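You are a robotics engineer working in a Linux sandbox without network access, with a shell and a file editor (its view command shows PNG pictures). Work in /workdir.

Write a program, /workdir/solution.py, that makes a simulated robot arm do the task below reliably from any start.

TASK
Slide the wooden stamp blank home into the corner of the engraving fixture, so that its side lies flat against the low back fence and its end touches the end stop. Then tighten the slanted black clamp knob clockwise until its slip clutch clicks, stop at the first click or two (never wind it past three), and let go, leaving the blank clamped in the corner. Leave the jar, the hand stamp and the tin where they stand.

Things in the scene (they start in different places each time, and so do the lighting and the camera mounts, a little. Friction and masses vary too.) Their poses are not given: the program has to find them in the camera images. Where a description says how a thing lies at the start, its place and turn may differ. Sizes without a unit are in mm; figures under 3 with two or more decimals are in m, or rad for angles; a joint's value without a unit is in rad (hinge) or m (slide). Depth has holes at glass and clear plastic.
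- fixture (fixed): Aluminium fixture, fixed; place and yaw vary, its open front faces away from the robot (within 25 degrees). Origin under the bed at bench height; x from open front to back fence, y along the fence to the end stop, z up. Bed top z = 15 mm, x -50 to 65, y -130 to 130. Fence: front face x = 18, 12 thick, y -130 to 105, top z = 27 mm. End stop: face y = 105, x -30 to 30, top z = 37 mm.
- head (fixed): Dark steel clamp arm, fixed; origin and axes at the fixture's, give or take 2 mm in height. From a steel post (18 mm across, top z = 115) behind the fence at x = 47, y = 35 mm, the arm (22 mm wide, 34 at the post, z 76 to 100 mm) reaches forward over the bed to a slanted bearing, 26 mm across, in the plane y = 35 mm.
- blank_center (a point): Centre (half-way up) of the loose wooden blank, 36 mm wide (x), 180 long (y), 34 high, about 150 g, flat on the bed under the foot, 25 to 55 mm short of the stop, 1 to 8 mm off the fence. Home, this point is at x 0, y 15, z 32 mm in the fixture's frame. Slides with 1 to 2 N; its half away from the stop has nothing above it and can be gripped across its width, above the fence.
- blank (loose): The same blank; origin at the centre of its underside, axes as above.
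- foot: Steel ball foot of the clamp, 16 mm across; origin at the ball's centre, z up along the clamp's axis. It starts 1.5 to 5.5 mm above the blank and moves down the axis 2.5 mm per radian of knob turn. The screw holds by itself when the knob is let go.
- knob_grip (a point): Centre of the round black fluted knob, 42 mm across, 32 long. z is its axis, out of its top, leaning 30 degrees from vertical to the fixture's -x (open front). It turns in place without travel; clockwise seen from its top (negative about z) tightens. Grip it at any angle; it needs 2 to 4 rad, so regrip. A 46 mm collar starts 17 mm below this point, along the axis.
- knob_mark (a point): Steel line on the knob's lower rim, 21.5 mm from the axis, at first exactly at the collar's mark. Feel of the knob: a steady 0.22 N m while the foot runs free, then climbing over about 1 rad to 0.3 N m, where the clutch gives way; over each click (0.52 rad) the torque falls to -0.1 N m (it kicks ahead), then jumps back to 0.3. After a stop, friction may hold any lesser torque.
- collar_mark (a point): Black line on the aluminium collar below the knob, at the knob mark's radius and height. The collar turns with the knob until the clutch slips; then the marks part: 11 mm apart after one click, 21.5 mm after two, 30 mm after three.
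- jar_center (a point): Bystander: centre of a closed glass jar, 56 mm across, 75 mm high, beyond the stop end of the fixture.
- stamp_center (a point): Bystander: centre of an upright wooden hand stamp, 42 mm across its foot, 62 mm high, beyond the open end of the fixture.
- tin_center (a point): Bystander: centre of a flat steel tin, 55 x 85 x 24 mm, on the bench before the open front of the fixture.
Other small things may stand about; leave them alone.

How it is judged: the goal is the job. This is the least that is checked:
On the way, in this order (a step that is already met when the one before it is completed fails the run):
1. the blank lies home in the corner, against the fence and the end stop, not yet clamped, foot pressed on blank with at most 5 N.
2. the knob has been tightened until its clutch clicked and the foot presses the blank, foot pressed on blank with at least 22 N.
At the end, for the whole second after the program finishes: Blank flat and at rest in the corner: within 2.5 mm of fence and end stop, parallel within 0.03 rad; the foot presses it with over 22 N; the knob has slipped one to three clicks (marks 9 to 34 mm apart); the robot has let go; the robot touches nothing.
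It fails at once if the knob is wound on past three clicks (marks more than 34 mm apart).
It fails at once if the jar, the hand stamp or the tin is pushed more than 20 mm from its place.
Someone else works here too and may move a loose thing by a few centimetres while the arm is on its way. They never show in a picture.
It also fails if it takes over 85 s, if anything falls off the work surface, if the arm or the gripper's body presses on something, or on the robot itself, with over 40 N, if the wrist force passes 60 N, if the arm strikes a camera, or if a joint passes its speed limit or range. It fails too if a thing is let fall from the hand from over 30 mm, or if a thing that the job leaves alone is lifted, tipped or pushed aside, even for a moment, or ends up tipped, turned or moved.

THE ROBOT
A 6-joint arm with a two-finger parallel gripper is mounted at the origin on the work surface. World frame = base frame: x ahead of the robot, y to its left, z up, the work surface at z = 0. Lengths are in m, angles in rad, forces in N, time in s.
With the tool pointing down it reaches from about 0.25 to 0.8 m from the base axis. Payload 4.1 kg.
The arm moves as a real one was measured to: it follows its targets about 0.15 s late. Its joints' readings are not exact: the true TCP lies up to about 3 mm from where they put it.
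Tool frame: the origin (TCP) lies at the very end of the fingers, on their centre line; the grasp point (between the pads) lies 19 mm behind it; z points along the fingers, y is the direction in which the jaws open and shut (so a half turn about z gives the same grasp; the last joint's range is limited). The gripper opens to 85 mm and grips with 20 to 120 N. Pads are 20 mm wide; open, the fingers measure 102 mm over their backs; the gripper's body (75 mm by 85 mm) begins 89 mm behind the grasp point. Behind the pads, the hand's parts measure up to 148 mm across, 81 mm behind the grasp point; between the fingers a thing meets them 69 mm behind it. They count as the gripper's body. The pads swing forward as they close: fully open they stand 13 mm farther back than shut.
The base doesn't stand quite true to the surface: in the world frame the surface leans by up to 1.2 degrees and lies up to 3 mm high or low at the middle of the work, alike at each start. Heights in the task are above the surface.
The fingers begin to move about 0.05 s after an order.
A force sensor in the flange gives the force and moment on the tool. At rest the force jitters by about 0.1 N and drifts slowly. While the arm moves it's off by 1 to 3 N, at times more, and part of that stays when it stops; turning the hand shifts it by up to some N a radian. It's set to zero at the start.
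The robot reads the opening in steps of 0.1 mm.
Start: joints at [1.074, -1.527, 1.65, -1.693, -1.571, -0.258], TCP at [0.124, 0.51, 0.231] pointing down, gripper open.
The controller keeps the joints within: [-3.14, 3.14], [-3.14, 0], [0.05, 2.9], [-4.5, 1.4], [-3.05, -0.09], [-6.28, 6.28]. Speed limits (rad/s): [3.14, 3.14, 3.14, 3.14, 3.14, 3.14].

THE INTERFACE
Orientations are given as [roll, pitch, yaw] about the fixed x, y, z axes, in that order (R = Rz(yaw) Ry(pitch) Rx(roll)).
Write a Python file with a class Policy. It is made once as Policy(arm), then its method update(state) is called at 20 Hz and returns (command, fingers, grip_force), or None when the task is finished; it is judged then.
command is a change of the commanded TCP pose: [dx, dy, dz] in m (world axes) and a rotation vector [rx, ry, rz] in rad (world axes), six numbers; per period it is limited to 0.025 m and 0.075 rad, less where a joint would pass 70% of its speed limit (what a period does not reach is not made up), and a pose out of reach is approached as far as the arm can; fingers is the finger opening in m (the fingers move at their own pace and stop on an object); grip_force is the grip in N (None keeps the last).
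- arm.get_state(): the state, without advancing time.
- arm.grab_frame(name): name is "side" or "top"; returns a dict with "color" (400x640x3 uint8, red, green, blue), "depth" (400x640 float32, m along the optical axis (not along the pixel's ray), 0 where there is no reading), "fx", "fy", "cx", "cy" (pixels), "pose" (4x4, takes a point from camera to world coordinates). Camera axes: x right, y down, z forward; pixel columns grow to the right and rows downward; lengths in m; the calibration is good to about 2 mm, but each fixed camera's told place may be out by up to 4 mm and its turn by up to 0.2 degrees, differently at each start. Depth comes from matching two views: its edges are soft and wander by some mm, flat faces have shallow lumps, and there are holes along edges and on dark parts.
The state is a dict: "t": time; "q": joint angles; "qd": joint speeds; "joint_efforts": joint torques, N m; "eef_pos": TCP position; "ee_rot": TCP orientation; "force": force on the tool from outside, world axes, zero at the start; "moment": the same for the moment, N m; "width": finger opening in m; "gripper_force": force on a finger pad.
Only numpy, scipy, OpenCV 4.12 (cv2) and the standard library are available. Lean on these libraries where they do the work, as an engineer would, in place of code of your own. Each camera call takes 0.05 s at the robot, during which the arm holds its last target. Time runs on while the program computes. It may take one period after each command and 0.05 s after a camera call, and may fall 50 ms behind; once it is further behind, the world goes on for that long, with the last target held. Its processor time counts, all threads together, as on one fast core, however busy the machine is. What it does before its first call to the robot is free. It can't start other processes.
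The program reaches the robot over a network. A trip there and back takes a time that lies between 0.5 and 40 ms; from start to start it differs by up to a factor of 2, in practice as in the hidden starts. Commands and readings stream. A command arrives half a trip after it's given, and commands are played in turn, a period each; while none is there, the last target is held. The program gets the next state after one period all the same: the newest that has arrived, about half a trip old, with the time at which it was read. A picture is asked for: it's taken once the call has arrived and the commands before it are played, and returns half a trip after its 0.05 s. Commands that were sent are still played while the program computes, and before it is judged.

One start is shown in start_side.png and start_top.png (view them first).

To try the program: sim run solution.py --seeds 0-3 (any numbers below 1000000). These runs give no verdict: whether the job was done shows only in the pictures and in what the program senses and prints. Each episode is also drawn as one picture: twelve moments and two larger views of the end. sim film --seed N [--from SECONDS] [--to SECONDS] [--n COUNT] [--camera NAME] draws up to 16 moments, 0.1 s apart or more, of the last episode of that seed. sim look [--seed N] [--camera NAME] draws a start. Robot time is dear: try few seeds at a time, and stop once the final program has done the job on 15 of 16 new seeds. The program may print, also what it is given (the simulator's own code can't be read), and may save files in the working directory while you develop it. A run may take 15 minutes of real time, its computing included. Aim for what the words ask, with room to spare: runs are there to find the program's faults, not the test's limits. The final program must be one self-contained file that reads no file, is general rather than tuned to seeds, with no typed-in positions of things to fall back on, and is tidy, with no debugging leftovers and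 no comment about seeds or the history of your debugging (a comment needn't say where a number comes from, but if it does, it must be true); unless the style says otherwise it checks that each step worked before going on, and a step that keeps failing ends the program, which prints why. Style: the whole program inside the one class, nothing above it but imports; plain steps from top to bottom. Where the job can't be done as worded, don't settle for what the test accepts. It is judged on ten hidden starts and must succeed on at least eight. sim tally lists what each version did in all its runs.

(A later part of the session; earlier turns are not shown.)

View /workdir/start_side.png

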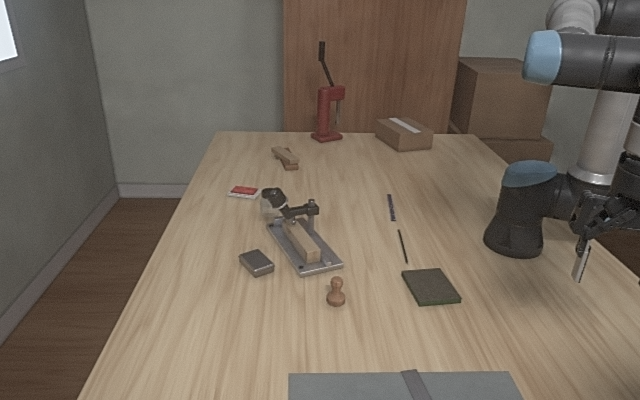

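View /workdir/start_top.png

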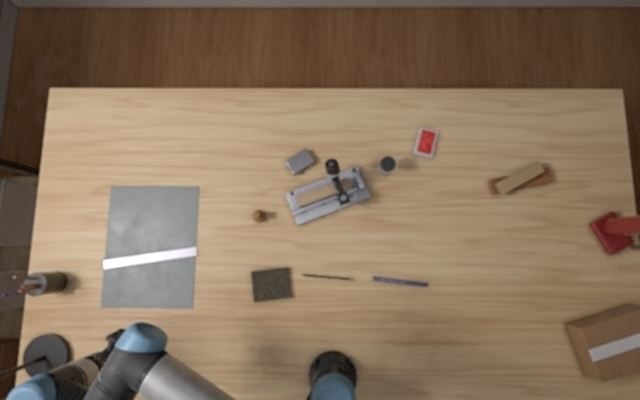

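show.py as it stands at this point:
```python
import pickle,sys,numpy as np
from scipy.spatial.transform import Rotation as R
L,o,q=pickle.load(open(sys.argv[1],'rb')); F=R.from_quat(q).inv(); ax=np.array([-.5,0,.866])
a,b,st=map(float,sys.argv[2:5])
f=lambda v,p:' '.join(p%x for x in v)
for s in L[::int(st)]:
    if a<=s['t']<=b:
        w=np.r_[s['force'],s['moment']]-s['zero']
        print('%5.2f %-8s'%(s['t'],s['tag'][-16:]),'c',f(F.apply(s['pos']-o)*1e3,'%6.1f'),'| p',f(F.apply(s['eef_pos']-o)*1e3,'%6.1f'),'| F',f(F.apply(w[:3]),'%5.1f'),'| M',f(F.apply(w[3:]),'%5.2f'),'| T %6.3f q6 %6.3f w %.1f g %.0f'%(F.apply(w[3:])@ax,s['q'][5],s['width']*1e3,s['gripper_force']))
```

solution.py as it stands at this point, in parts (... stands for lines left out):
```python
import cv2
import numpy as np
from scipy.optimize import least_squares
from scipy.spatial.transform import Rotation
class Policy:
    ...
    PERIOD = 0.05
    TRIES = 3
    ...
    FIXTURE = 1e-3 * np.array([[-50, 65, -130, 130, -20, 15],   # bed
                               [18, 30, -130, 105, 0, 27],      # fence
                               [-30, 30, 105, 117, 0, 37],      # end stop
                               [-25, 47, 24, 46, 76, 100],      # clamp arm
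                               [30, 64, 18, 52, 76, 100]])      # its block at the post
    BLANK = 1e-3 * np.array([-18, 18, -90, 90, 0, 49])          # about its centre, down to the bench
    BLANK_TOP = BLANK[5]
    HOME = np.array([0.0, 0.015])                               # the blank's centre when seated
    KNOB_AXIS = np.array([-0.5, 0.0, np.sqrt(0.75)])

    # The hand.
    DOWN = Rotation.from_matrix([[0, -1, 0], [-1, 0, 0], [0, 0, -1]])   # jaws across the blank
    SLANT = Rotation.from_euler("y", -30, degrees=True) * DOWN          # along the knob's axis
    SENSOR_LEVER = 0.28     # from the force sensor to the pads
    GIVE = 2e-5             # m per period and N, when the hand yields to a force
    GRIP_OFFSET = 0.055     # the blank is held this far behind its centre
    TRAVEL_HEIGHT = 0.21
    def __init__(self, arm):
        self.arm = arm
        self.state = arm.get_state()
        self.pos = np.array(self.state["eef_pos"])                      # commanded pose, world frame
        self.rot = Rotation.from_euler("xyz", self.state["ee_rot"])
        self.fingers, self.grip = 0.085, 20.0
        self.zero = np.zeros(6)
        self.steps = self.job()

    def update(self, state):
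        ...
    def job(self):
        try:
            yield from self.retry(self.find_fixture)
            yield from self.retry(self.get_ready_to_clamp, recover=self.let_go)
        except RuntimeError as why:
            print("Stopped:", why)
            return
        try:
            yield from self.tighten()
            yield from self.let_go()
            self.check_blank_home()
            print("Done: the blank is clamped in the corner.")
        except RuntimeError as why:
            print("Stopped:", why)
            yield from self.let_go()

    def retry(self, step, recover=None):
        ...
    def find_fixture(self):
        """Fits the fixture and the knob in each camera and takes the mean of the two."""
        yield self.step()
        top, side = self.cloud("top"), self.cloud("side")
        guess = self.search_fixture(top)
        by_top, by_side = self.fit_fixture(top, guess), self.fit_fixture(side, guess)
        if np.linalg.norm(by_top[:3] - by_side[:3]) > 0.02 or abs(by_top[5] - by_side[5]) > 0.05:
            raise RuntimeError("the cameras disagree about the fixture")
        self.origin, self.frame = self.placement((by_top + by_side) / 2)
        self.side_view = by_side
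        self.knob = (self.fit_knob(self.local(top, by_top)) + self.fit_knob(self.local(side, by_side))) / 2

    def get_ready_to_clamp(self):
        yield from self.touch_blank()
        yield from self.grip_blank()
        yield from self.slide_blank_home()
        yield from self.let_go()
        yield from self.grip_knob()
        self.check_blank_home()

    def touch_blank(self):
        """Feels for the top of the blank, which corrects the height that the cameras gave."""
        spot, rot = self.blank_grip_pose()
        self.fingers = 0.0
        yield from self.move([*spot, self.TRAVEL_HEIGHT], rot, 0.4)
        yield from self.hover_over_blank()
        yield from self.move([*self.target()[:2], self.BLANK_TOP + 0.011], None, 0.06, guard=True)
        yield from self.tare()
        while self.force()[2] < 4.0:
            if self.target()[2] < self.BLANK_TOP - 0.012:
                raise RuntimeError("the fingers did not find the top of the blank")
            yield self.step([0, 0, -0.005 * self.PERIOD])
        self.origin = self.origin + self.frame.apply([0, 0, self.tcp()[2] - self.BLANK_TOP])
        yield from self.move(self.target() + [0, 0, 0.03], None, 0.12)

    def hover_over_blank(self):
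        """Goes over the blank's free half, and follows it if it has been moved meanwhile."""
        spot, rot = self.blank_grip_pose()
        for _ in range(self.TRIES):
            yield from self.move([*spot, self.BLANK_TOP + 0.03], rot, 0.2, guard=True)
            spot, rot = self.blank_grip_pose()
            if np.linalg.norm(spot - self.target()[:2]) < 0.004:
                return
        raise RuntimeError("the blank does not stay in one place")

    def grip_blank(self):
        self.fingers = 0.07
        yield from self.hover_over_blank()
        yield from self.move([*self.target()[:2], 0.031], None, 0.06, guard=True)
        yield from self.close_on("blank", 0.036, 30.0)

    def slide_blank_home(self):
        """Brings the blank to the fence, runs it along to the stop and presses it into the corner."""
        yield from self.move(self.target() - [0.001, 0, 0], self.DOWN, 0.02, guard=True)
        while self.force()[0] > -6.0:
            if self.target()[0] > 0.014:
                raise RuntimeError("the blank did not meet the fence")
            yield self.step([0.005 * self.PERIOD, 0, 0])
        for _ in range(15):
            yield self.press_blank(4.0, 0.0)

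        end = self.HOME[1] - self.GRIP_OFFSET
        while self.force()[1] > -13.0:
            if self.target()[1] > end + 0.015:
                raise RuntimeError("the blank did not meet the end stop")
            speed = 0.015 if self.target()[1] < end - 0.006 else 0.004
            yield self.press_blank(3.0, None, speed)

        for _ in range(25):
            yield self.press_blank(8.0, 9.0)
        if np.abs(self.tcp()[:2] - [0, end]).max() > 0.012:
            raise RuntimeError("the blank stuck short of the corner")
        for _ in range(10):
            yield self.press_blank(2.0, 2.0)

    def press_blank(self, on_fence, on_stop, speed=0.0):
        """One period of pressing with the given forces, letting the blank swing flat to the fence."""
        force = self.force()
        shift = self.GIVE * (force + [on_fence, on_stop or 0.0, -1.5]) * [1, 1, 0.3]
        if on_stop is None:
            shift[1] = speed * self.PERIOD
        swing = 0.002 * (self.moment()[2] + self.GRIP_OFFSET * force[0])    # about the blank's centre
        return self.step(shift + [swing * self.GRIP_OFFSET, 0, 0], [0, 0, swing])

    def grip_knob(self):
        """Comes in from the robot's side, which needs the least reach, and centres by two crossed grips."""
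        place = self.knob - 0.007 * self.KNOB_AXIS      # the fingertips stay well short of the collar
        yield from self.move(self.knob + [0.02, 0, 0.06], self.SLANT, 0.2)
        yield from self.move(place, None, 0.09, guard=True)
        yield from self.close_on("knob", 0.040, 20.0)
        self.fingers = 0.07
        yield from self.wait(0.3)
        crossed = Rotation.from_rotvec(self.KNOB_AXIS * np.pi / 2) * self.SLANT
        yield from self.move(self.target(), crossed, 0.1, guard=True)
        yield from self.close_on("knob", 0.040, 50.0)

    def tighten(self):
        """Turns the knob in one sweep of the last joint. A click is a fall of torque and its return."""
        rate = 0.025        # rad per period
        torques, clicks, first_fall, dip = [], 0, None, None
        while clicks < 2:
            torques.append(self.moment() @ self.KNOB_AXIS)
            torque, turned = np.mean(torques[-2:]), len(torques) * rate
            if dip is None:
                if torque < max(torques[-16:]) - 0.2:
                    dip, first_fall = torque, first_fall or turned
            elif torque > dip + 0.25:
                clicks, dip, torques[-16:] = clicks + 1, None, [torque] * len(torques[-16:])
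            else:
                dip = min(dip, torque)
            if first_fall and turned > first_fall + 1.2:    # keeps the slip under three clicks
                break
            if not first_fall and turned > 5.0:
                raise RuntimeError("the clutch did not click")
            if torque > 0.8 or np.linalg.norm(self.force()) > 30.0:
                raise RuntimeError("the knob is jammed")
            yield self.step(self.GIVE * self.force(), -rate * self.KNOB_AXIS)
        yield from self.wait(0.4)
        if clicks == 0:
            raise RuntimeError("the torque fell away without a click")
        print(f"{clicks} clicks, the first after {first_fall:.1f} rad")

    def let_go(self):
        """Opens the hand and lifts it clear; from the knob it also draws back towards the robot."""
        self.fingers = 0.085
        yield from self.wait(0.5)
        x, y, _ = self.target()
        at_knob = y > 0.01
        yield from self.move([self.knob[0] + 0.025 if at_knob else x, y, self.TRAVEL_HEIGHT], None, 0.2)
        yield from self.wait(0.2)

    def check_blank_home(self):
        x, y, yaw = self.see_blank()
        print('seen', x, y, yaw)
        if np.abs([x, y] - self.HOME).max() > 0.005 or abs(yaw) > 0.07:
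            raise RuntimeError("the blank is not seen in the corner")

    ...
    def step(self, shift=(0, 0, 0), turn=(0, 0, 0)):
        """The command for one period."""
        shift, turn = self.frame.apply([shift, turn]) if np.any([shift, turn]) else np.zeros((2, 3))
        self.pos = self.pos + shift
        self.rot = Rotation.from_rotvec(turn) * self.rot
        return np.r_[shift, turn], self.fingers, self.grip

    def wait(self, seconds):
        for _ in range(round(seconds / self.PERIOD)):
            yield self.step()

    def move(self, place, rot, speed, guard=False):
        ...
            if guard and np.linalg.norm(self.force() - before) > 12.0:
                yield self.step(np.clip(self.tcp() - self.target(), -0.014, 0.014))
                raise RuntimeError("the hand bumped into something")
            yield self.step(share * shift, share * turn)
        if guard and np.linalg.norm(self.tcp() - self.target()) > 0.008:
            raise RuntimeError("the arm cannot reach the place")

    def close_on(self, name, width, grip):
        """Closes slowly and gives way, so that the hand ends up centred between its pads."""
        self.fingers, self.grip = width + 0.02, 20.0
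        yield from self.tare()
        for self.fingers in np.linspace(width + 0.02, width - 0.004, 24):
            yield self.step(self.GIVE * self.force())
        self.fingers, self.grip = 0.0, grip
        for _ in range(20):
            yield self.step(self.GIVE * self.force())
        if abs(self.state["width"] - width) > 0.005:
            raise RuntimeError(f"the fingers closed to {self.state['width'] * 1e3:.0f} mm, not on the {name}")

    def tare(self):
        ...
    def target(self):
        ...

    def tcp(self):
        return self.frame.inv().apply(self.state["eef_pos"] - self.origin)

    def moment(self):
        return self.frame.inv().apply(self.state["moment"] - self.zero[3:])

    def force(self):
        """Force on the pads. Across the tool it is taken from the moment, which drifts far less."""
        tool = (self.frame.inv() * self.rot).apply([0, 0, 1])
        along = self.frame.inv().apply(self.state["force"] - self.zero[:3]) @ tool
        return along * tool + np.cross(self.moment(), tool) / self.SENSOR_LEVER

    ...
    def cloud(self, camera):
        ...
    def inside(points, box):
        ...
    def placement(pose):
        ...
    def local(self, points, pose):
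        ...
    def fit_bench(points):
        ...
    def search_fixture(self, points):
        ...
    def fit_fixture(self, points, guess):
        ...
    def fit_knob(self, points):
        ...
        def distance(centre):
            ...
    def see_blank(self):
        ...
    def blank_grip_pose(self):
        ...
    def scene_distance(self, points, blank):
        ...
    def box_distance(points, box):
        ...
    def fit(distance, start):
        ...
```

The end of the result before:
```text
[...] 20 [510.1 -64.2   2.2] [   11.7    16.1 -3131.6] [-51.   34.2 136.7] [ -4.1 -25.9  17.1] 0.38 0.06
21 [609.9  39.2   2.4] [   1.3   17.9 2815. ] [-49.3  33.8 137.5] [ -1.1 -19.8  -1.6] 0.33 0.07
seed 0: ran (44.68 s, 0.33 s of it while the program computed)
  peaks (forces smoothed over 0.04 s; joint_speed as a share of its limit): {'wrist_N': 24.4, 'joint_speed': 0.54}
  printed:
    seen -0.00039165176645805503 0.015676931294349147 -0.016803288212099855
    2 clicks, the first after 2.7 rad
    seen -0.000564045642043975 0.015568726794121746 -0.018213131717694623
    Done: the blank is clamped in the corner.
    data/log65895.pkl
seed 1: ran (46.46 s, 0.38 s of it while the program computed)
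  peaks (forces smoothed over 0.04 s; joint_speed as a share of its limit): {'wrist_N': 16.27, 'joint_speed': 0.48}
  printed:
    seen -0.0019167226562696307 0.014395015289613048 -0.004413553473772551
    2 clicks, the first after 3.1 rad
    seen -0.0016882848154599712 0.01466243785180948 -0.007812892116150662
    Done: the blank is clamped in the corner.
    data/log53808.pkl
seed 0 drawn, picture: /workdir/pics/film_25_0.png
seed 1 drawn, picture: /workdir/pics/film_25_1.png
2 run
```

```bash
cd /workdir; cat > plot.py <<'E'
import pickle,sys,numpy as np,cv2
from scipy.spatial.transform import Rotation as R
ax=np.array([-.5,0,.866]); rows=[]
for fn in sys.argv[1:]:
    L,o,q=pickle.load(open(fn,'rb')); F=R.from_quat(q).inv()
    im=np.full((230,1500,3),255,np.uint8)
    def felt(s):
        w=np.r_[s['force'],s['moment']]-s['zero']; z=(F*R.from_quat(s['rot'])).apply([0,0,1]); M=F.apply(w[3:])
        return (F.apply(w[:3])@z)*z+np.cross(M,z)/.28,M
    T=[s for s in L if s['tag'].startswith('tighten')]
    for v in(0,.3): cv2.line(im,(900,int(170-v*300)),(1500,int(170-v*300)),(200,200,200))
    if T: cv2.polylines(im,[np.int32([[900+(s['q'][5]-T[0]['q'][5])*105,170-felt(s)[1]@ax*300] for s in T])],0,(0,0,0))
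    for v in(-10,0,10): cv2.line(im,(0,115-v*5),(900,115-v*5),(200,200,200))
    f=np.array([felt(s)[0] for s in L]);t=np.array([s['t'] for s in L])
    for k,c in enumerate([(0,0,255),(0,160,0),(255,0,0)]): cv2.polylines(im,[np.int32(np.c_[t*17,115-f[:,k]*5])],0,c)
    cv2.putText(im,fn,(5,15),0,.5,(0,0,0)); rows.append(im)
    S=[s for s in L if 'slide' in s['tag']]
    if S:
        s=S[-11]; ff,M=felt(s); print(fn,'seat p',np.round(F.apply(s['eef_pos']-o)*1e3,1),'F',ff.round(1),'Mc %.2f'%(M[2]+.055*ff[0]),'yaw %.3f'%(F*R.from_euler('xyz',s['ee_rot'])*R.from_matrix([[0,-1,0],[-1,0,0],[0,0,-1]])).as_rotvec()[2], 'knob w',T and T[0]['width'],'q3min %.2f'%min(s['q'][2] for s in L))
cv2.imwrite('pics/plot.png',np.vstack(rows))
E
python3 plot.py data/log65895.pkl data/log53808.pkl; python3 show.py data/log65895.pkl 5 24 5
```

View /workdir/pics/plot.png

View /workdir/pics/film_25_0.png

```text
data/log65895.pkl seat p [  3.  -40.2  31.4] F [-7.5 -9.1  0.4] Mc -0.02 yaw 0.016 knob w 0.036418000000000006 q3min 0.44
data/log53808.pkl seat p [ -1.3 -39.3  31.4] F [-7.8 -9.   0.4] Mc -0.02 yaw 0.003 knob w 0.036680000000000004 q3min 1.03
 5.36 touch_blank/move c   -6.5  -66.6   75.0 | p   -6.5  -66.6   76.8 | F  -0.9  -0.1   0.8 | M  0.00 -0.00 -0.01 | T -0.006 q6 -1.163 w 0.0 g 0
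 5.61 touch_blank/move c   -6.5  -66.6   61.7 | p   -6.6  -66.6   71.9 | F  -0.9  -0.5   0.8 | M -0.00 -0.00 -0.01 | T -0.008 q6 -1.163 w 0.0 g 0
 5.86 touch_blank/move c   -6.5  -66.6   57.8 | p   -6.5  -66.5   60.1 | F  -1.2  -0.4   0.0 | M -0.00  0.02 -0.00 | T -0.003 q6 -1.163 w 0.0 g 0
 6.11 _blank/tare/wait c   -6.5  -66.6   57.8 | p   -6.5  -66.6   57.9 | F  -1.1  -0.2   0.4 | M -0.02  0.00  0.01 | T  0.015 q6 -1.163 w 0.0 g 0
 6.36 lamp/touch_blank c   -6.5  -66.6   57.5 | p   -6.5  -66.6   57.8 | F  -0.1  -0.0  -0.0 | M -0.00  0.00 -0.00 | T -0.003 q6 -1.163 w 0.0 g 0
 6.61 lamp/touch_blank c   -6.5  -66.6   56.3 | p   -6.5  -66.6   57.2 | F   0.0  -0.2  -0.0 | M  0.00 -0.00 -0.00 | T -0.003 q6 -1.163 w 0.0 g 0
 6.86 lamp/touch_blank c   -6.5  -66.6   55.0 | p   -6.5  -66.6   56.0 | F   0.4   0.1   0.2 | M -0.01 -0.00 -0.00 | T  0.001 q6 -1.163 w 0.0 g 0
 7.11 lamp/touch_blank c   -6.5  -66.6   53.8 | p   -6.5  -66.6   54.8 | F   0.5  -0.1   0.2 | M  0.01 -0.01  0.01 | T  0.002 q6 -1.163 w 0.0 g 0
 7.36 lamp/touch_blank c   -6.5  -66.6   52.5 | p   -6.5  -66.6   53.5 | F  -0.2   0.1   0.1 | M  0.01 -0.01  0.00 | T -0.006 q6 -1.163 w 0.0 g 0
 7.61 lamp/touch_blank c   -6.5  -66.6   51.3 | p   -6.5  -66.6   52.2 | F  -0.2  -0.2   0.1 | M -0.01  0.01 -0.00 | T  0.002 q6 -1.163 w 0.0 g 0
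 7.86 lamp/touch_blank c   -6.5  -66.6   50.0 | p   -6.5  -66.6   51.0 | F  -0.3  -0.1   0.3 | M -0.00  0.01 -0.00 | T -0.002 q6 -1.163 w 0.0 g 0
 8.11 lamp/touch_blank c   -6.5  -66.6   48.8 | p   -6.5  -66.6   49.8 | F  -0.4  -0.2   0.2 | M -0.01  0.01 -0.01 | T  0.001 q6 -1.163 w 0.0 g 0
 8.36 touch_blank/move c   -6.5  -66.6   52.4 | p   -6.6  -66.6   49.0 | F   2.8   2.1   8.2 | M  0.56 -0.91 -0.01 | T -0.288 q6 -1.163 w -0.0 g 4
 8.61 touch_blank/move c   -6.5  -66.6   76.9 | p   -6.4  -66.5   59.2 | F  -0.2   0.8  -1.4 | M  0.02 -0.00  0.00 | T -0.004 q6 -1.163 w 0.0 g 0
 8.86 touch_blank/move c   -6.5  -66.6   78.0 | p   -6.7  -66.6   76.7 | F   0.1   0.1  -0.5 | M  0.00 -0.01  0.00 | T  0.001 q6 -1.163 w 0.0 g 0
 9.26 _over_blank/move c   -6.0  -66.8   79.0 | p   -6.4  -66.6   78.2 | F   0.2   0.5  -0.4 | M  0.01 -0.00 -0.00 | T -0.007 q6 -1.164 w 21.0 g 0
 9.51 /grip_blank/move c   -6.0  -66.8   78.8 | p   -6.1  -66.8   79.0 | F  -0.1   0.1  -0.6 | M  0.01  0.01  0.00 | T -0.006 q6 -1.168 w 58.4 g 0
 9.92 /grip_blank/move c   -6.0  -66.8   73.0 | p   -6.1  -66.8   77.9 | F   0.0   0.2   0.1 | M  0.02 -0.00 -0.00 | T -0.013 q6 -1.168 w 70.0 g 0
10.17 /grip_blank/move c   -6.0  -66.8   60.7 | p   -6.1  -66.8   70.4 | F   0.4  -0.3   0.2 | M  0.01  0.01 -0.00 | T -0.005 q6 -1.168 w 70.0 g 0
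10.42 /grip_blank/move c   -6.0  -66.8   46.5 | p   -6.0  -66.8   57.5 | F   0.2  -0.0   0.8 | M -0.01  0.00  0.00 | T  0.007 q6 -1.168 w 70.0 g 0
10.67 /grip_blank/move c   -6.0  -66.8   35.2 | p   -6.0  -66.8   43.7 | F  -0.7   0.2   0.8 | M  0.00  0.01 -0.02 | T -0.014 q6 -1.169 w 70.0 g 0
10.92 /grip_blank/move c   -6.0  -66.8   31.0 | p   -6.0  -66.8   34.0 | F  -0.3   0.0  -0.0 | M -0.00 -0.01 -0.00 | T  0.001 q6 -1.169 w 70.0 g 0
11.17 ose_on/tare/wait c   -6.0  -66.8   31.0 | p   -6.0  -66.8   31.1 | F   0.4   0.3   0.0 | M  0.00 -0.01  0.00 | T  0.001 q6 -1.169 w 70.0 g 0
11.42 nk/close_on/tare c   -6.0  -66.8   31.0 | p   -6.0  -66.8   31.0 | F   0.2   0.6   0.0 | M  0.01 -0.00  0.01 | T  0.003 q6 -1.169 w 55.9 g 0
11.67 p_blank/close_on c   -6.0  -66.8   31.0 | p   -6.0  -66.8   31.0 | F  -0.0   0.2   0.0 | M  0.00  0.00 -0.00 | T -0.004 q6 -1.169 w 55.0 g 0
11.92 p_blank/close_on c   -6.0  -66.8   31.0 | p   -6.0  -66.8   31.0 | F  -0.3  -0.0  -0.1 | M  0.00  0.01 -0.01 | T -0.008 q6 -1.169 w 49.8 g 0
12.17 p_blank/close_on c   -6.0  -66.8   31.0 | p   -6.0  -66.8   31.0 | F  -0.1  -0.1  -0.1 | M -0.01  0.01 -0.01 | T -0.003 q6 -1.169 w 44.5 g 0
12.42 p_blank/close_on c   -5.9  -66.8   31.0 | p   -5.9  -66.9   31.0 | F   1.6  -0.2   0.7 | M -0.03 -0.42 -0.01 | T  0.008 q6 -1.169 w 39.3 g 1
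12.67 p_blank/close_on c   -5.8  -66.8   31.1 | p   -5.9  -66.9   31.3 | F   0.6  -0.3   1.6 | M -0.06 -0.21 -0.05 | T -0.015 q6 -1.169 w 34.8 g 20
12.92 p_blank/close_on c   -5.8  -66.9   31.3 | p   -6.0  -67.0   31.4 | F  -0.8  -1.0   1.2 | M -0.20  0.16 -0.02 | T  0.082 q6 -1.169 w 34.2 g 30
13.17 p_blank/close_on c   -5.9  -66.9   31.4 | p   -5.9  -67.0   31.4 | F  -0.8  -1.1   0.6 | M -0.15  0.20 -0.01 | T  0.064 q6 -1.168 w 34.2 g 30
13.42 p_blank/close_on c   -5.9  -67.0   31.4 | p   -6.0  -67.0   31.4 | F  -0.4  -0.5   0.4 | M -0.04  0.08 -0.01 | T  0.008 q6 -1.168 w 34.2 g 30
13.67 p_blank/close_on c   -6.0  -67.0   31.4 | p   -6.0  -67.0   31.4 | F  -0.4  -0.5   0.1 | M -0.01  0.03 -0.01 | T -0.009 q6 -1.168 w 34.2 g 30
13.92 _blank_home/move c   -7.0  -67.0   31.4 | p   -6.2  -66.9   31.5 | F   1.2   0.2   0.7 | M  0.09 -0.30 -0.08 | T -0.109 q6 -1.171 w 34.2 g 30
14.17 slide_blank_home c   -6.7  -67.0   31.4 | p   -6.8  -67.0   31.4 | F   1.3  -0.4   1.0 | M  0.04 -0.32 -0.08 | T -0.091 q6 -1.179 w 34.2 g 30
14.42 slide_blank_home c   -5.5  -67.0   31.4 | p   -6.4  -67.0   31.4 | F  -0.7  -0.7  -0.1 | M -0.06  0.22  0.03 | T  0.058 q6 -1.179 w 34.2 g 30
14.67 slide_blank_home c   -4.2  -67.0   31.4 | p   -5.2  -67.0   31.4 | F  -1.1  -0.1  -0.3 | M -0.02  0.23  0.04 | T  0.045 q6 -1.178 w 34.2 g 30
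14.92 slide_blank_home c   -3.0  -67.0   31.4 | p   -4.0  -67.0   31.4 | F  -1.4  -0.0  -0.7 | M -0.00  0.23  0.04 | T  0.033 q6 -1.178 w 34.2 g 30
15.17 slide_blank_home c   -1.7  -67.0   31.4 | p   -2.7  -67.0   31.4 | F  -0.7  -0.1  -0.4 | M -0.00  0.21  0.04 | T  0.036 q6 -1.177 w 34.2 g 30
15.42 slide_blank_home c   -0.5  -67.0   31.4 | p   -1.5  -67.0   31.4 | F  -0.8   0.2  -0.6 | M  0.01  0.21  0.04 | T  0.030 q6 -1.176 w 34.2 g 30
15.67 slide_blank_home c    0.8  -67.0   31.4 | p   -0.4  -67.0   31.5 | F  -3.6  -0.8  -1.6 | M -0.20  0.91  0.37 | T  0.423 q6 -1.176 w 34.2 g 30
15.92 slide_blank_home c    2.0  -67.0   31.4 | p    0.6  -67.1   31.6 | F  -5.4  -1.6  -1.7 | M -0.47  1.57  0.66 | T  0.804 q6 -1.175 w 34.2 g 30
16.17 slide_blank_home c    2.5  -67.1   31.4 | p    1.7  -67.2   31.7 | F  -6.3  -2.3  -1.6 | M -0.69  1.86  0.77 | T  1.010 q6 -1.175 w 34.2 g 30
16.42 slide_blank_home c    2.5  -67.3   31.3 | p    1.9  -67.3   31.6 | F  -5.6  -1.1  -1.5 | M -0.44  1.61  0.69 | T  0.813 q6 -1.178 w 34.2 g 30
16.67 slide_blank_home c    2.6  -67.4   31.2 | p    2.1  -67.4   31.4 | F  -4.2  -0.9  -1.3 | M -0.21  1.22  0.50 | T  0.537 q6 -1.181 w 34.2 g 30
16.92 slide_blank_home c    2.6  -65.2   31.1 | p    2.1  -67.3   31.4 | F  -3.7  -1.8  -0.6 | M -0.48  1.02  0.36 | T  0.551 q6 -1.183 w 34.2 g 30
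17.17 slide_blank_home c    2.7  -61.4   31.1 | p    2.4  -64.6   31.4 | F  -2.8  -3.0   0.3 | M -0.78  0.81  0.32 | T  0.663 q6 -1.189 w 34.2 g 30
17.42 slide_blank_home c    2.8  -57.7   31.0 | p    2.5  -61.0   31.4 | F  -2.4  -2.9  -0.0 | M -0.79  0.69  0.27 | T  0.627 q6 -1.196 w 34.2 g 30
17.67 slide_blank_home c    3.0  -53.9   31.0 | p    2.6  -57.2   31.4 | F  -1.8  -3.0   0.7 | M -0.82  0.62  0.24 | T  0.615 q6 -1.202 w 34.2 g 30
17.92 slide_blank_home c    3.1  -50.2   31.0 | p    2.7  -53.5   31.4 | F  -2.2  -3.9   1.0 | M -0.86  0.63  0.24 | T  0.641 q6 -1.209 w 34.2 g 30
18.17 slide_blank_home c    3.2  -46.4   31.0 | p    2.8  -49.8   31.3 | F  -2.5  -3.9   0.8 | M -0.90  0.68  0.24 | T  0.657 q6 -1.215 w 34.2 g 30
18.42 slide_blank_home c    3.3  -44.9   30.9 | p    2.9  -46.4   31.4 | F  -3.1  -3.5   0.6 | M -0.94  0.91  0.18 | T  0.629 q6 -1.221 w 34.2 g 30
18.67 slide_blank_home c    3.2  -43.9   30.9 | p    2.8  -45.1   31.3 | F  -2.9  -3.8   0.8 | M -0.99  0.90  0.15 | T  0.627 q6 -1.223 w 34.2 g 30
18.92 slide_blank_home c    3.2  -42.9   30.9 | p    2.8  -44.1   31.3 | F  -3.0  -4.0   0.9 | M -0.99  0.85  0.18 | T  0.647 q6 -1.224 w 34.2 g 30
19.17 slide_blank_home c    3.2  -41.9   30.9 | p    2.8  -43.1   31.3 | F  -3.2  -4.2   1.1 | M -1.01  0.84  0.16 | T  0.645 q6 -1.225 w 34.2 g 30
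19.42 slide_blank_home c    3.2  -40.9   30.9 | p    2.8  -42.1   31.3 | F  -3.0  -3.9   1.3 | M -1.02  0.83  0.16 | T  0.652 q6 -1.227 w 34.2 g 30
19.67 slide_blank_home c    3.2  -39.9   30.9 | p    2.8  -41.1   31.3 | F  -2.7  -4.5   1.2 | M -1.05  0.85  0.16 | T  0.668 q6 -1.228 w 34.2 g 30
19.92 slide_blank_home c    3.2  -38.9   30.9 | p    2.8  -40.2   31.3 | F  -3.5  -5.9   0.5 | M -1.53  0.99  0.16 | T  0.901 q6 -1.230 w 34.2 g 30
20.17 slide_blank_home c    3.0  -37.9   30.8 | p    2.8  -40.0   31.3 | F  -4.6 -12.7  -1.0 | M -3.49  1.39  0.13 | T  1.855 q6 -1.231 w 34.2 g 30
20.42 slide_blank_home c    3.2  -38.5   30.7 | p    2.8  -40.0   31.4 | F  -4.7 -15.0  -0.7 | M -4.17  1.38  0.18 | T  2.241 q6 -1.231 w 34.2 g 30
20.67 slide_blank_home c    3.5  -38.9   30.7 | p    2.9  -40.1   31.4 | F  -5.4 -12.3  -0.0 | M -3.33  1.51  0.29 | T  1.914 q6 -1.229 w 34.2 g 30
20.92 slide_blank_home c    3.7  -39.1   30.6 | p    2.9  -40.2   31.4 | F  -6.1 -10.4   0.1 | M -2.81  1.83  0.32 | T  1.684 q6 -1.228 w 34.2 g 30
21.17 slide_blank_home c    3.8  -39.1   30.6 | p    3.0  -40.2   31.4 | F  -7.0  -9.7   0.2 | M -2.62  2.03  0.37 | T  1.627 q6 -1.228 w 34.2 g 30
21.42 slide_blank_home c    3.8  -39.1   30.6 | p    3.0  -40.2   31.4 | F  -7.1  -9.5   0.4 | M -2.54  2.09  0.40 | T  1.613 q6 -1.227 w 34.2 g 30
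21.67 slide_blank_home c    3.3  -39.7   30.5 | p    2.9  -40.2   31.3 | F  -5.6  -7.5   1.3 | M -1.95  1.58  0.41 | T  1.333 q6 -1.227 w 34.2 g 30
21.92 slide_blank_home c    3.4  -40.0   30.6 | p    2.9  -40.3   31.3 | F  -2.1  -3.5   4.8 | M -0.81  0.56  0.36 | T  0.717 q6 -1.227 w 34.2 g 31
22.17 lamp/let_go/wait c    3.4  -40.0   30.6 | p    3.4  -40.0   30.6 | F  -0.1  -0.6   0.1 | M -0.02 -0.01 -0.00 | T  0.006 q6 -1.228 w 55.0 g 0
22.42 lamp/let_go/wait c    3.4  -40.0   30.6 | p    3.4  -40.0   30.6 | F  -0.2  -0.7   0.1 | M -0.02  0.01 -0.01 | T  0.001 q6 -1.228 w 85.0 g 0
22.67 lamp/let_go/move c    3.4  -40.0   43.5 | p    3.5  -39.9   32.2 | F  -0.1  -0.2  -0.7 | M -0.01  0.02 -0.02 | T -0.009 q6 -1.228 w 85.0 g 0
22.92 lamp/let_go/move c    3.4  -40.0   78.3 | p    3.4  -39.9   50.7 | F   0.2  -0.3  -0.3 | M -0.00  0.01 -0.01 | T -0.007 q6 -1.228 w 85.0 g 0
23.17 lamp/let_go/move c    3.4  -40.0  125.2 | p    3.3  -40.0   88.7 | F   0.9  -0.6  -0.9 | M -0.01  0.01  0.00 | T  0.006 q6 -1.228 w 85.0 g 0
23.42 lamp/let_go/move c    3.4  -40.0  170.6 | p    3.1  -40.1  135.8 | F   0.1  -0.7  -0.1 | M -0.01  0.01 -0.01 | T  0.000 q6 -1.227 w 85.0 g 0
23.67 lamp/let_go/move c    3.4  -40.0  201.7 | p    3.1  -40.1  178.4 | F   1.4  -0.0  -0.6 | M -0.01  0.01 -0.02 | T -0.016 q6 -1.227 w 85.0 g 0
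23.92 lamp/let_go/move c    3.4  -40.0  210.0 | p    3.2  -40.0  204.4 | F  -0.4  -0.1  -0.4 | M -0.01  0.00 -0.00 | T  0.005 q6 -1.227 w 85.0 g 0
```

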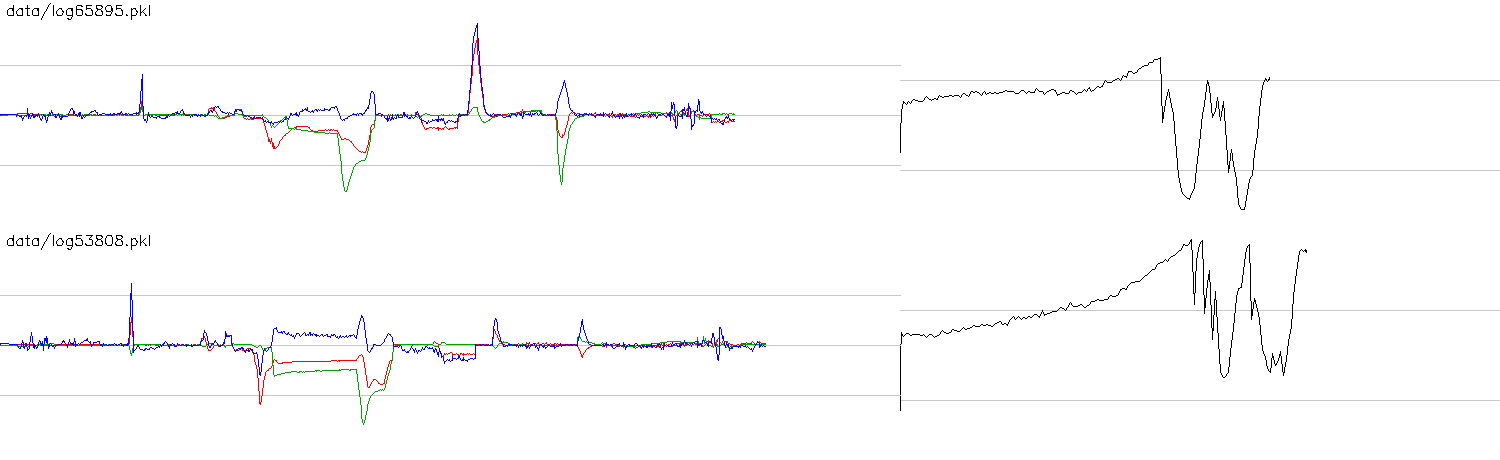

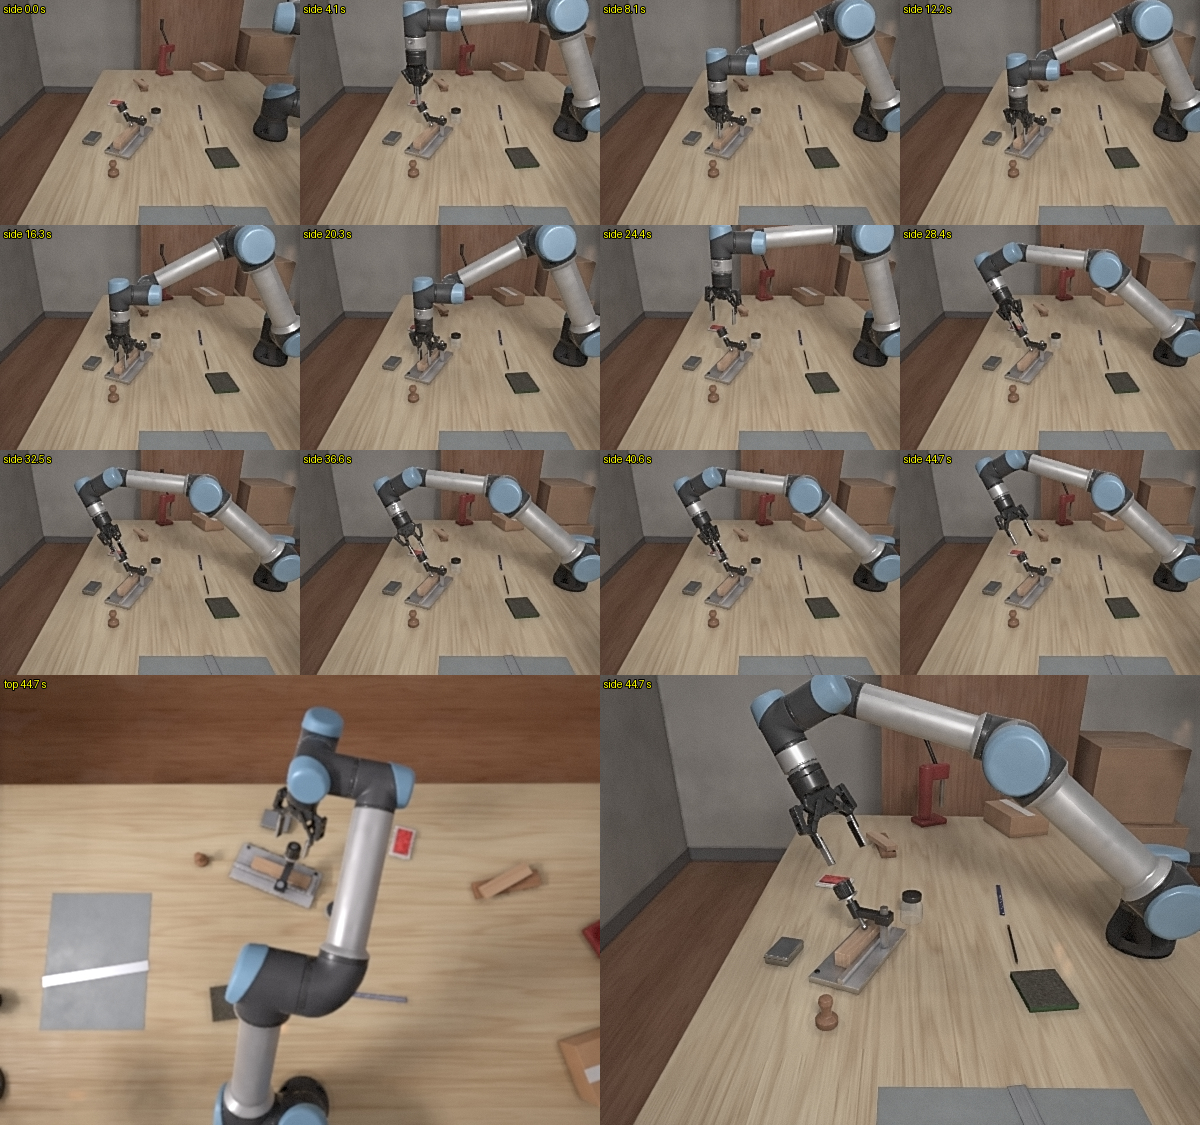

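```bash
cd /workdir; cat > ed.py <<'E'
s=open('solution.py').read()
def rep(a,b):
    global s
    assert s.count(a)==1,a
    s=s.replace(a,b)
def between(a,b,new):
    global s
    i=s.index(a);j=s.index(b,i); s=s[:i]+new+s[j:]
rep('''        self.zero = np.zeros(6)
''','''        self.zero = np.zeros(6)                                         # of force and moment
        self.origin, self.frame = np.zeros(3), Rotation.identity()      # of the fixture, once found
        self.side_view = None                                           # its pose as the side camera has it
        self.knob = None
''')
rep('''    KNOB_AXIS = np.array([-0.5, 0.0, np.sqrt(0.75)])
''','''    KNOB_AXIS = np.array([-0.5, 0.0, np.sqrt(0.75)])
    CLICK = 0.52                                                # rad of slip per click
''')
rep('''            yield from self.retry(self.get_ready''','''            yield from self.retry(self.touch_blank, recover=self.let_go)
            yield from self.retry(self.get_ready''')
rep('''        yield self.step()
        top, side''','''        yield from self.wait(0.1)
        top, side''')
between('    def get_ready_to_clamp','    def touch_blank','')
rep('''        spot, rot = self.blank_grip_pose()
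        self.fingers = 0.0
        yield from self.move([*spot, self.TRAVEL_HEIGHT], rot, 0.4)
''','''        self.fingers = 0.0
''')
between('    def hover_over_blank','    def grip_blank','''    def get_ready_to_clamp(self):
        yield from self.grip_blank()
        yield from self.slide_blank_home()
        yield from self.let_go()
        yield from self.grip_knob()
        self.check_blank_home()

''')
between('    def slide_blank_home','    def let_go','''    def slide_blank_home(self):
        """Lays the blank flat on the fence, runs it along to the stop and presses it into the corner."""
        yield from self.move(self.target() - [0.001, 0, 0], self.DOWN, 0.02, guard=True)
        while self.force()[0] > -6.0:
            if self.target()[0] > 0.014:
                raise RuntimeError("the blank did not meet the fence")
            yield self.step([0.005 * self.PERIOD, 0, 0])
        for count in range(60):
            if count >= 10 and abs(self.moment_on_blank()) < 0.15:
                break
            yield self.press_blank(on_fence=5.0)

        end = self.HOME[1] - self.GRIP_OFFSET
        while self.force()[1] > -13.0:
            if self.target()[1] > end + 0.015:
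                raise RuntimeError("the blank did not meet the end stop")
            yield self.press_blank(on_fence=3.0, speed=0.015 if self.target()[1] < end - 0.006 else 0.004)

        for _ in range(25):
            yield self.press_blank(on_fence=8.0, on_stop=9.0)
        if np.abs(self.tcp()[:2] - [0, end]).max() > 0.012:
            raise RuntimeError("the blank stuck short of the corner")
        if abs(self.moment_on_blank()) > 0.4:
            raise RuntimeError("the blank meets the fence with one end only")
        self.origin = self.origin + self.frame.apply([self.tcp()[0], 0, 0])     # the fence, as felt
        for _ in range(10):
            yield self.press_blank(on_fence=2.0, on_stop=2.0)

    def grip_knob(self):
        """Comes in from the robot's side, which needs the least reach, and centres by two crossed grips."""
        astride = Rotation.from_rotvec(self.KNOB_AXIS * np.pi / 2) * self.SLANT
        place = self.knob - 0.007 * self.KNOB_AXIS      # the fingertips stay well short of the collar
        yield from self.move(self.knob + [0.035, 0, 0.06], astride, 0.2)
        yield from self.move(place, None, 0.09, guard=True)
        yield from self.close_on("knob", 0.038, 20.0)
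        self.fingers = 0.07
        yield from self.wait(0.3)
        yield from self.move(self.target(), self.SLANT, 0.1, guard=True)
        yield from self.close_on("knob", 0.038, 50.0)

    def tighten(self):
        """Turns the knob in one sweep of the last joint. A click is a fall of torque and its return.

        Only changes of torque count, since the sensor's zero shifts as the hand turns.
        """
        rate = 0.025        # rad per period
        readings, torques = [], []
        clicks, slip_start, dip = 0, None, None
        while clicks < 2:
            readings.append(self.moment() @ self.KNOB_AXIS)
            torques.append(np.median(readings[-3:]))
            torque, turned = torques[-1], len(torques) * rate
            if dip is None:
                if torque < max(torques[-12:]) - 0.2:
                    dip, slip_start = torque, slip_start or turned
            elif torque > dip + 0.25 and turned - slip_start > (clicks + 0.4) * self.CLICK:
                clicks, dip = clicks + 1, None
            else:
                dip = min(dip, torque)
            if slip_start and turned - slip_start > 2.2 * self.CLICK:       # even if a click was missed
                break
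            if not slip_start and turned > 5.0:
                raise RuntimeError("the clutch did not click")
            if torque > 1.0 or np.linalg.norm(self.force()) > 30.0:
                raise RuntimeError("the knob is jammed")
            yield self.step(self.GIVE * self.force(), -rate * self.KNOB_AXIS)
        yield from self.wait(0.4)
        if clicks == 0:
            raise RuntimeError("the torque fell away without a click")
        print(f"The clutch gave way after {slip_start:.1f} rad; clicks felt: {clicks}.")

''')
rep("        print('seen', x, y, yaw)\n","")
rep("self.frame.apply([shift, turn]) if np.any([shift, turn]) else np.zeros((2, 3))","self.frame.apply(np.array([shift, turn], float))")
rep('''    def close_on(''','''    def hover_over_blank(self):
        """Goes over the blank's free half, and follows it if it has been moved meanwhile."""
        spot, rot = self.blank_grip_pose()
        if self.target()[2] > self.TRAVEL_HEIGHT / 2:
            yield from self.move([*spot, self.TRAVEL_HEIGHT], rot, 0.4)
            spot, rot = self.blank_grip_pose()
        for _ in range(self.TRIES):
            yield from self.move([*spot, self.BLANK_TOP + 0.03], rot, 0.2, guard=True)
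            spot, rot = self.blank_grip_pose()
            if np.linalg.norm(spot - self.target()[:2]) < 0.004:
                return
        raise RuntimeError("the blank does not stay in one place")

    def press_blank(self, on_fence, on_stop=0.0, speed=None):
        """One period of pressing with the given forces, or of sliding towards the stop at a speed.

        The blank is kept lightly on the bed and may swing about its centre, so that it lies flat.
        """
        shift = self.GIVE * (self.force() + [on_fence, on_stop, -1.5]) * [1, 1, 0.3]
        if speed:
            shift[1] = speed * self.PERIOD
        swing = 0.002 * self.moment_on_blank()
        return self.step(shift + [swing * self.GRIP_OFFSET, 0, 0], [0, 0, swing])

    def close_on(''')
rep('''    def force(self):''','''    def moment_on_blank(self):
        """About the upright through the held blank's centre."""
        return self.moment()[2] + self.GRIP_OFFSET * self.force()[0]

    def force(self):''')
open('solution.py','w').write(s)
E
python3 ed.py; cat >> logtail.txt <<'E'
_s = Policy.see_blank
def _see(self):
    r = _s(self); print('t %.1f seen' % self.state['t'], np.round(r * 1e3, 1)); return r
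Policy.see_blank = _see
E
cat solution.py logtail.txt > exp.py; sim run exp.py --seeds 17,18,11,0 | tee out.txt; python3 plot.py $(grep -o 'data/log.*pkl' out.txt)
```

View /workdir/pics/plot.png

```text
seed 17: ran (47.07 s, 0.38 s of it while the program computed)
  peaks (forces smoothed over 0.04 s; joint_speed as a share of its limit): {'wrist_N': 16.27, 'joint_speed': 0.41}
  printed:
    t 0.1 seen [ -3.1 -39.1  20.1]
    t 3.9 seen [ -3.  -39.1  -1.4]
    t 5.3 seen [ -3.1 -39.3  20.6]
    t 9.6 seen [ -2.9 -39.   16.5]
    t 10.2 seen [ -2.2 -39.2  -6.8]
    t 36.7 seen [-2.  15.3 53.9]
    The clutch gave way after 2.6 rad; clicks felt: 2.
    t 45.6 seen [-1.5 15.6 42.2]
    Done: the blank is clamped in the corner.
    data/log52719.pkl
seed 18: ran (46.34 s, 0.35 s of it while the program computed)
  peaks (forces smoothed over 0.04 s; joint_speed as a share of its limit): {'wrist_N': 15.51, 'joint_speed': 0.44}
  printed:
    t 0.1 seen [ -4.1 -37.3 -42.8]
    t 3.3 seen [ -4.3 -37.3 -40.7]
    t 4.7 seen [ -3.9 -37.4 -45.5]
    t 7.5 seen [ -4.1 -36.8 -39.3]
    t 8.1 seen [ -3.8 -37.6 -41.7]
    t 35.4 seen [  1.7  16.1 -16.6]
    The clutch gave way after 2.8 rad; clicks felt: 2.
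    t 44.9 seen [  2.2  16.2 -32.5]
    Done: the blank is clamped in the corner.
    data/log49391.pkl
seed 11: ran (43.66 s, 0.35 s of it while the program computed)
  peaks (forces smoothed over 0.04 s; joint_speed as a share of its limit): {'wrist_N': 21.06, 'joint_speed': 0.45}
  printed:
    t 0.1 seen [ -1.4 -21.2  -7.2]
    t 3.1 seen [ -2.  -21.7   8.2]
    t 4.5 seen [ -2.1 -21.5   4.7]
    t 8.4 seen [ -1.6 -21.9  -3.7]
    t 9.0 seen [ -0.9 -21.4 -21.5]
    t 34.4 seen [-0.8 14.9  7.2]
    The clutch gave way after 2.1 rad; clicks felt: 2.
    t 42.2 seen [ 0.1 15.1 -7. ]
    Done: the blank is clamped in the corner.
    data/log44256.pkl
seed 0: ran (43.45 s, 0.35 s of it while the program computed)
  peaks (forces smoothed over 0.04 s; joint_speed as a share of its limit): {'wrist_N': 16.64, 'joint_speed': 0.44}
  printed:
    t 0.1 seen [ -4.9 -11.3 -16.5]
    t 3.8 seen [ -5.8 -11.5  -1.7]
    t 5.2 seen [ -4.7 -11.9 -18.4]
    t 9.0 seen [ -4.9 -11.8 -14.8]
    t 9.6 seen [ -4.7 -11.6 -15. ]
    t 35.8 seen [  0.5  15.6 -23.1]
    Stopped: the torque fell away without a click
    data/log65639.pkl
seed 0 drawn, picture: /workdir/pics/film_29_0.png
seed 11 drawn, picture: /workdir/pics/film_29_11.png
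seed 17 drawn, picture: /workdir/pics/film_29_17.png
seed 18 drawn, picture: /workdir/pics/film_29_18.png
4 run
data/log52719.pkl seat p [ -0.  -39.5  31.8] F [-7.7 -9.1 -0. ] Mc -0.01 yaw -0.003 knob w 0.036680000000000004 q3min 1.00
data/log49391.pkl seat p [  0.  -40.4  31.4] F [-7.4 -8.9  0.4] Mc -0.02 yaw -0.016 knob w 0.036680000000000004 q3min 1.28
data/log44256.pkl seat p [ -0.  -40.4  31.3] F [-7.5 -8.8  0.4] Mc -0.01 yaw 0.002 knob w 0.036549000000000005 q3min 1.46
data/log65639.pkl seat p [ -0.  -40.1  31.3] F [-7.5 -9.1  0.4] Mc -0.01 yaw 0.013 knob w 0.036549000000000005 q3min 0.47
```

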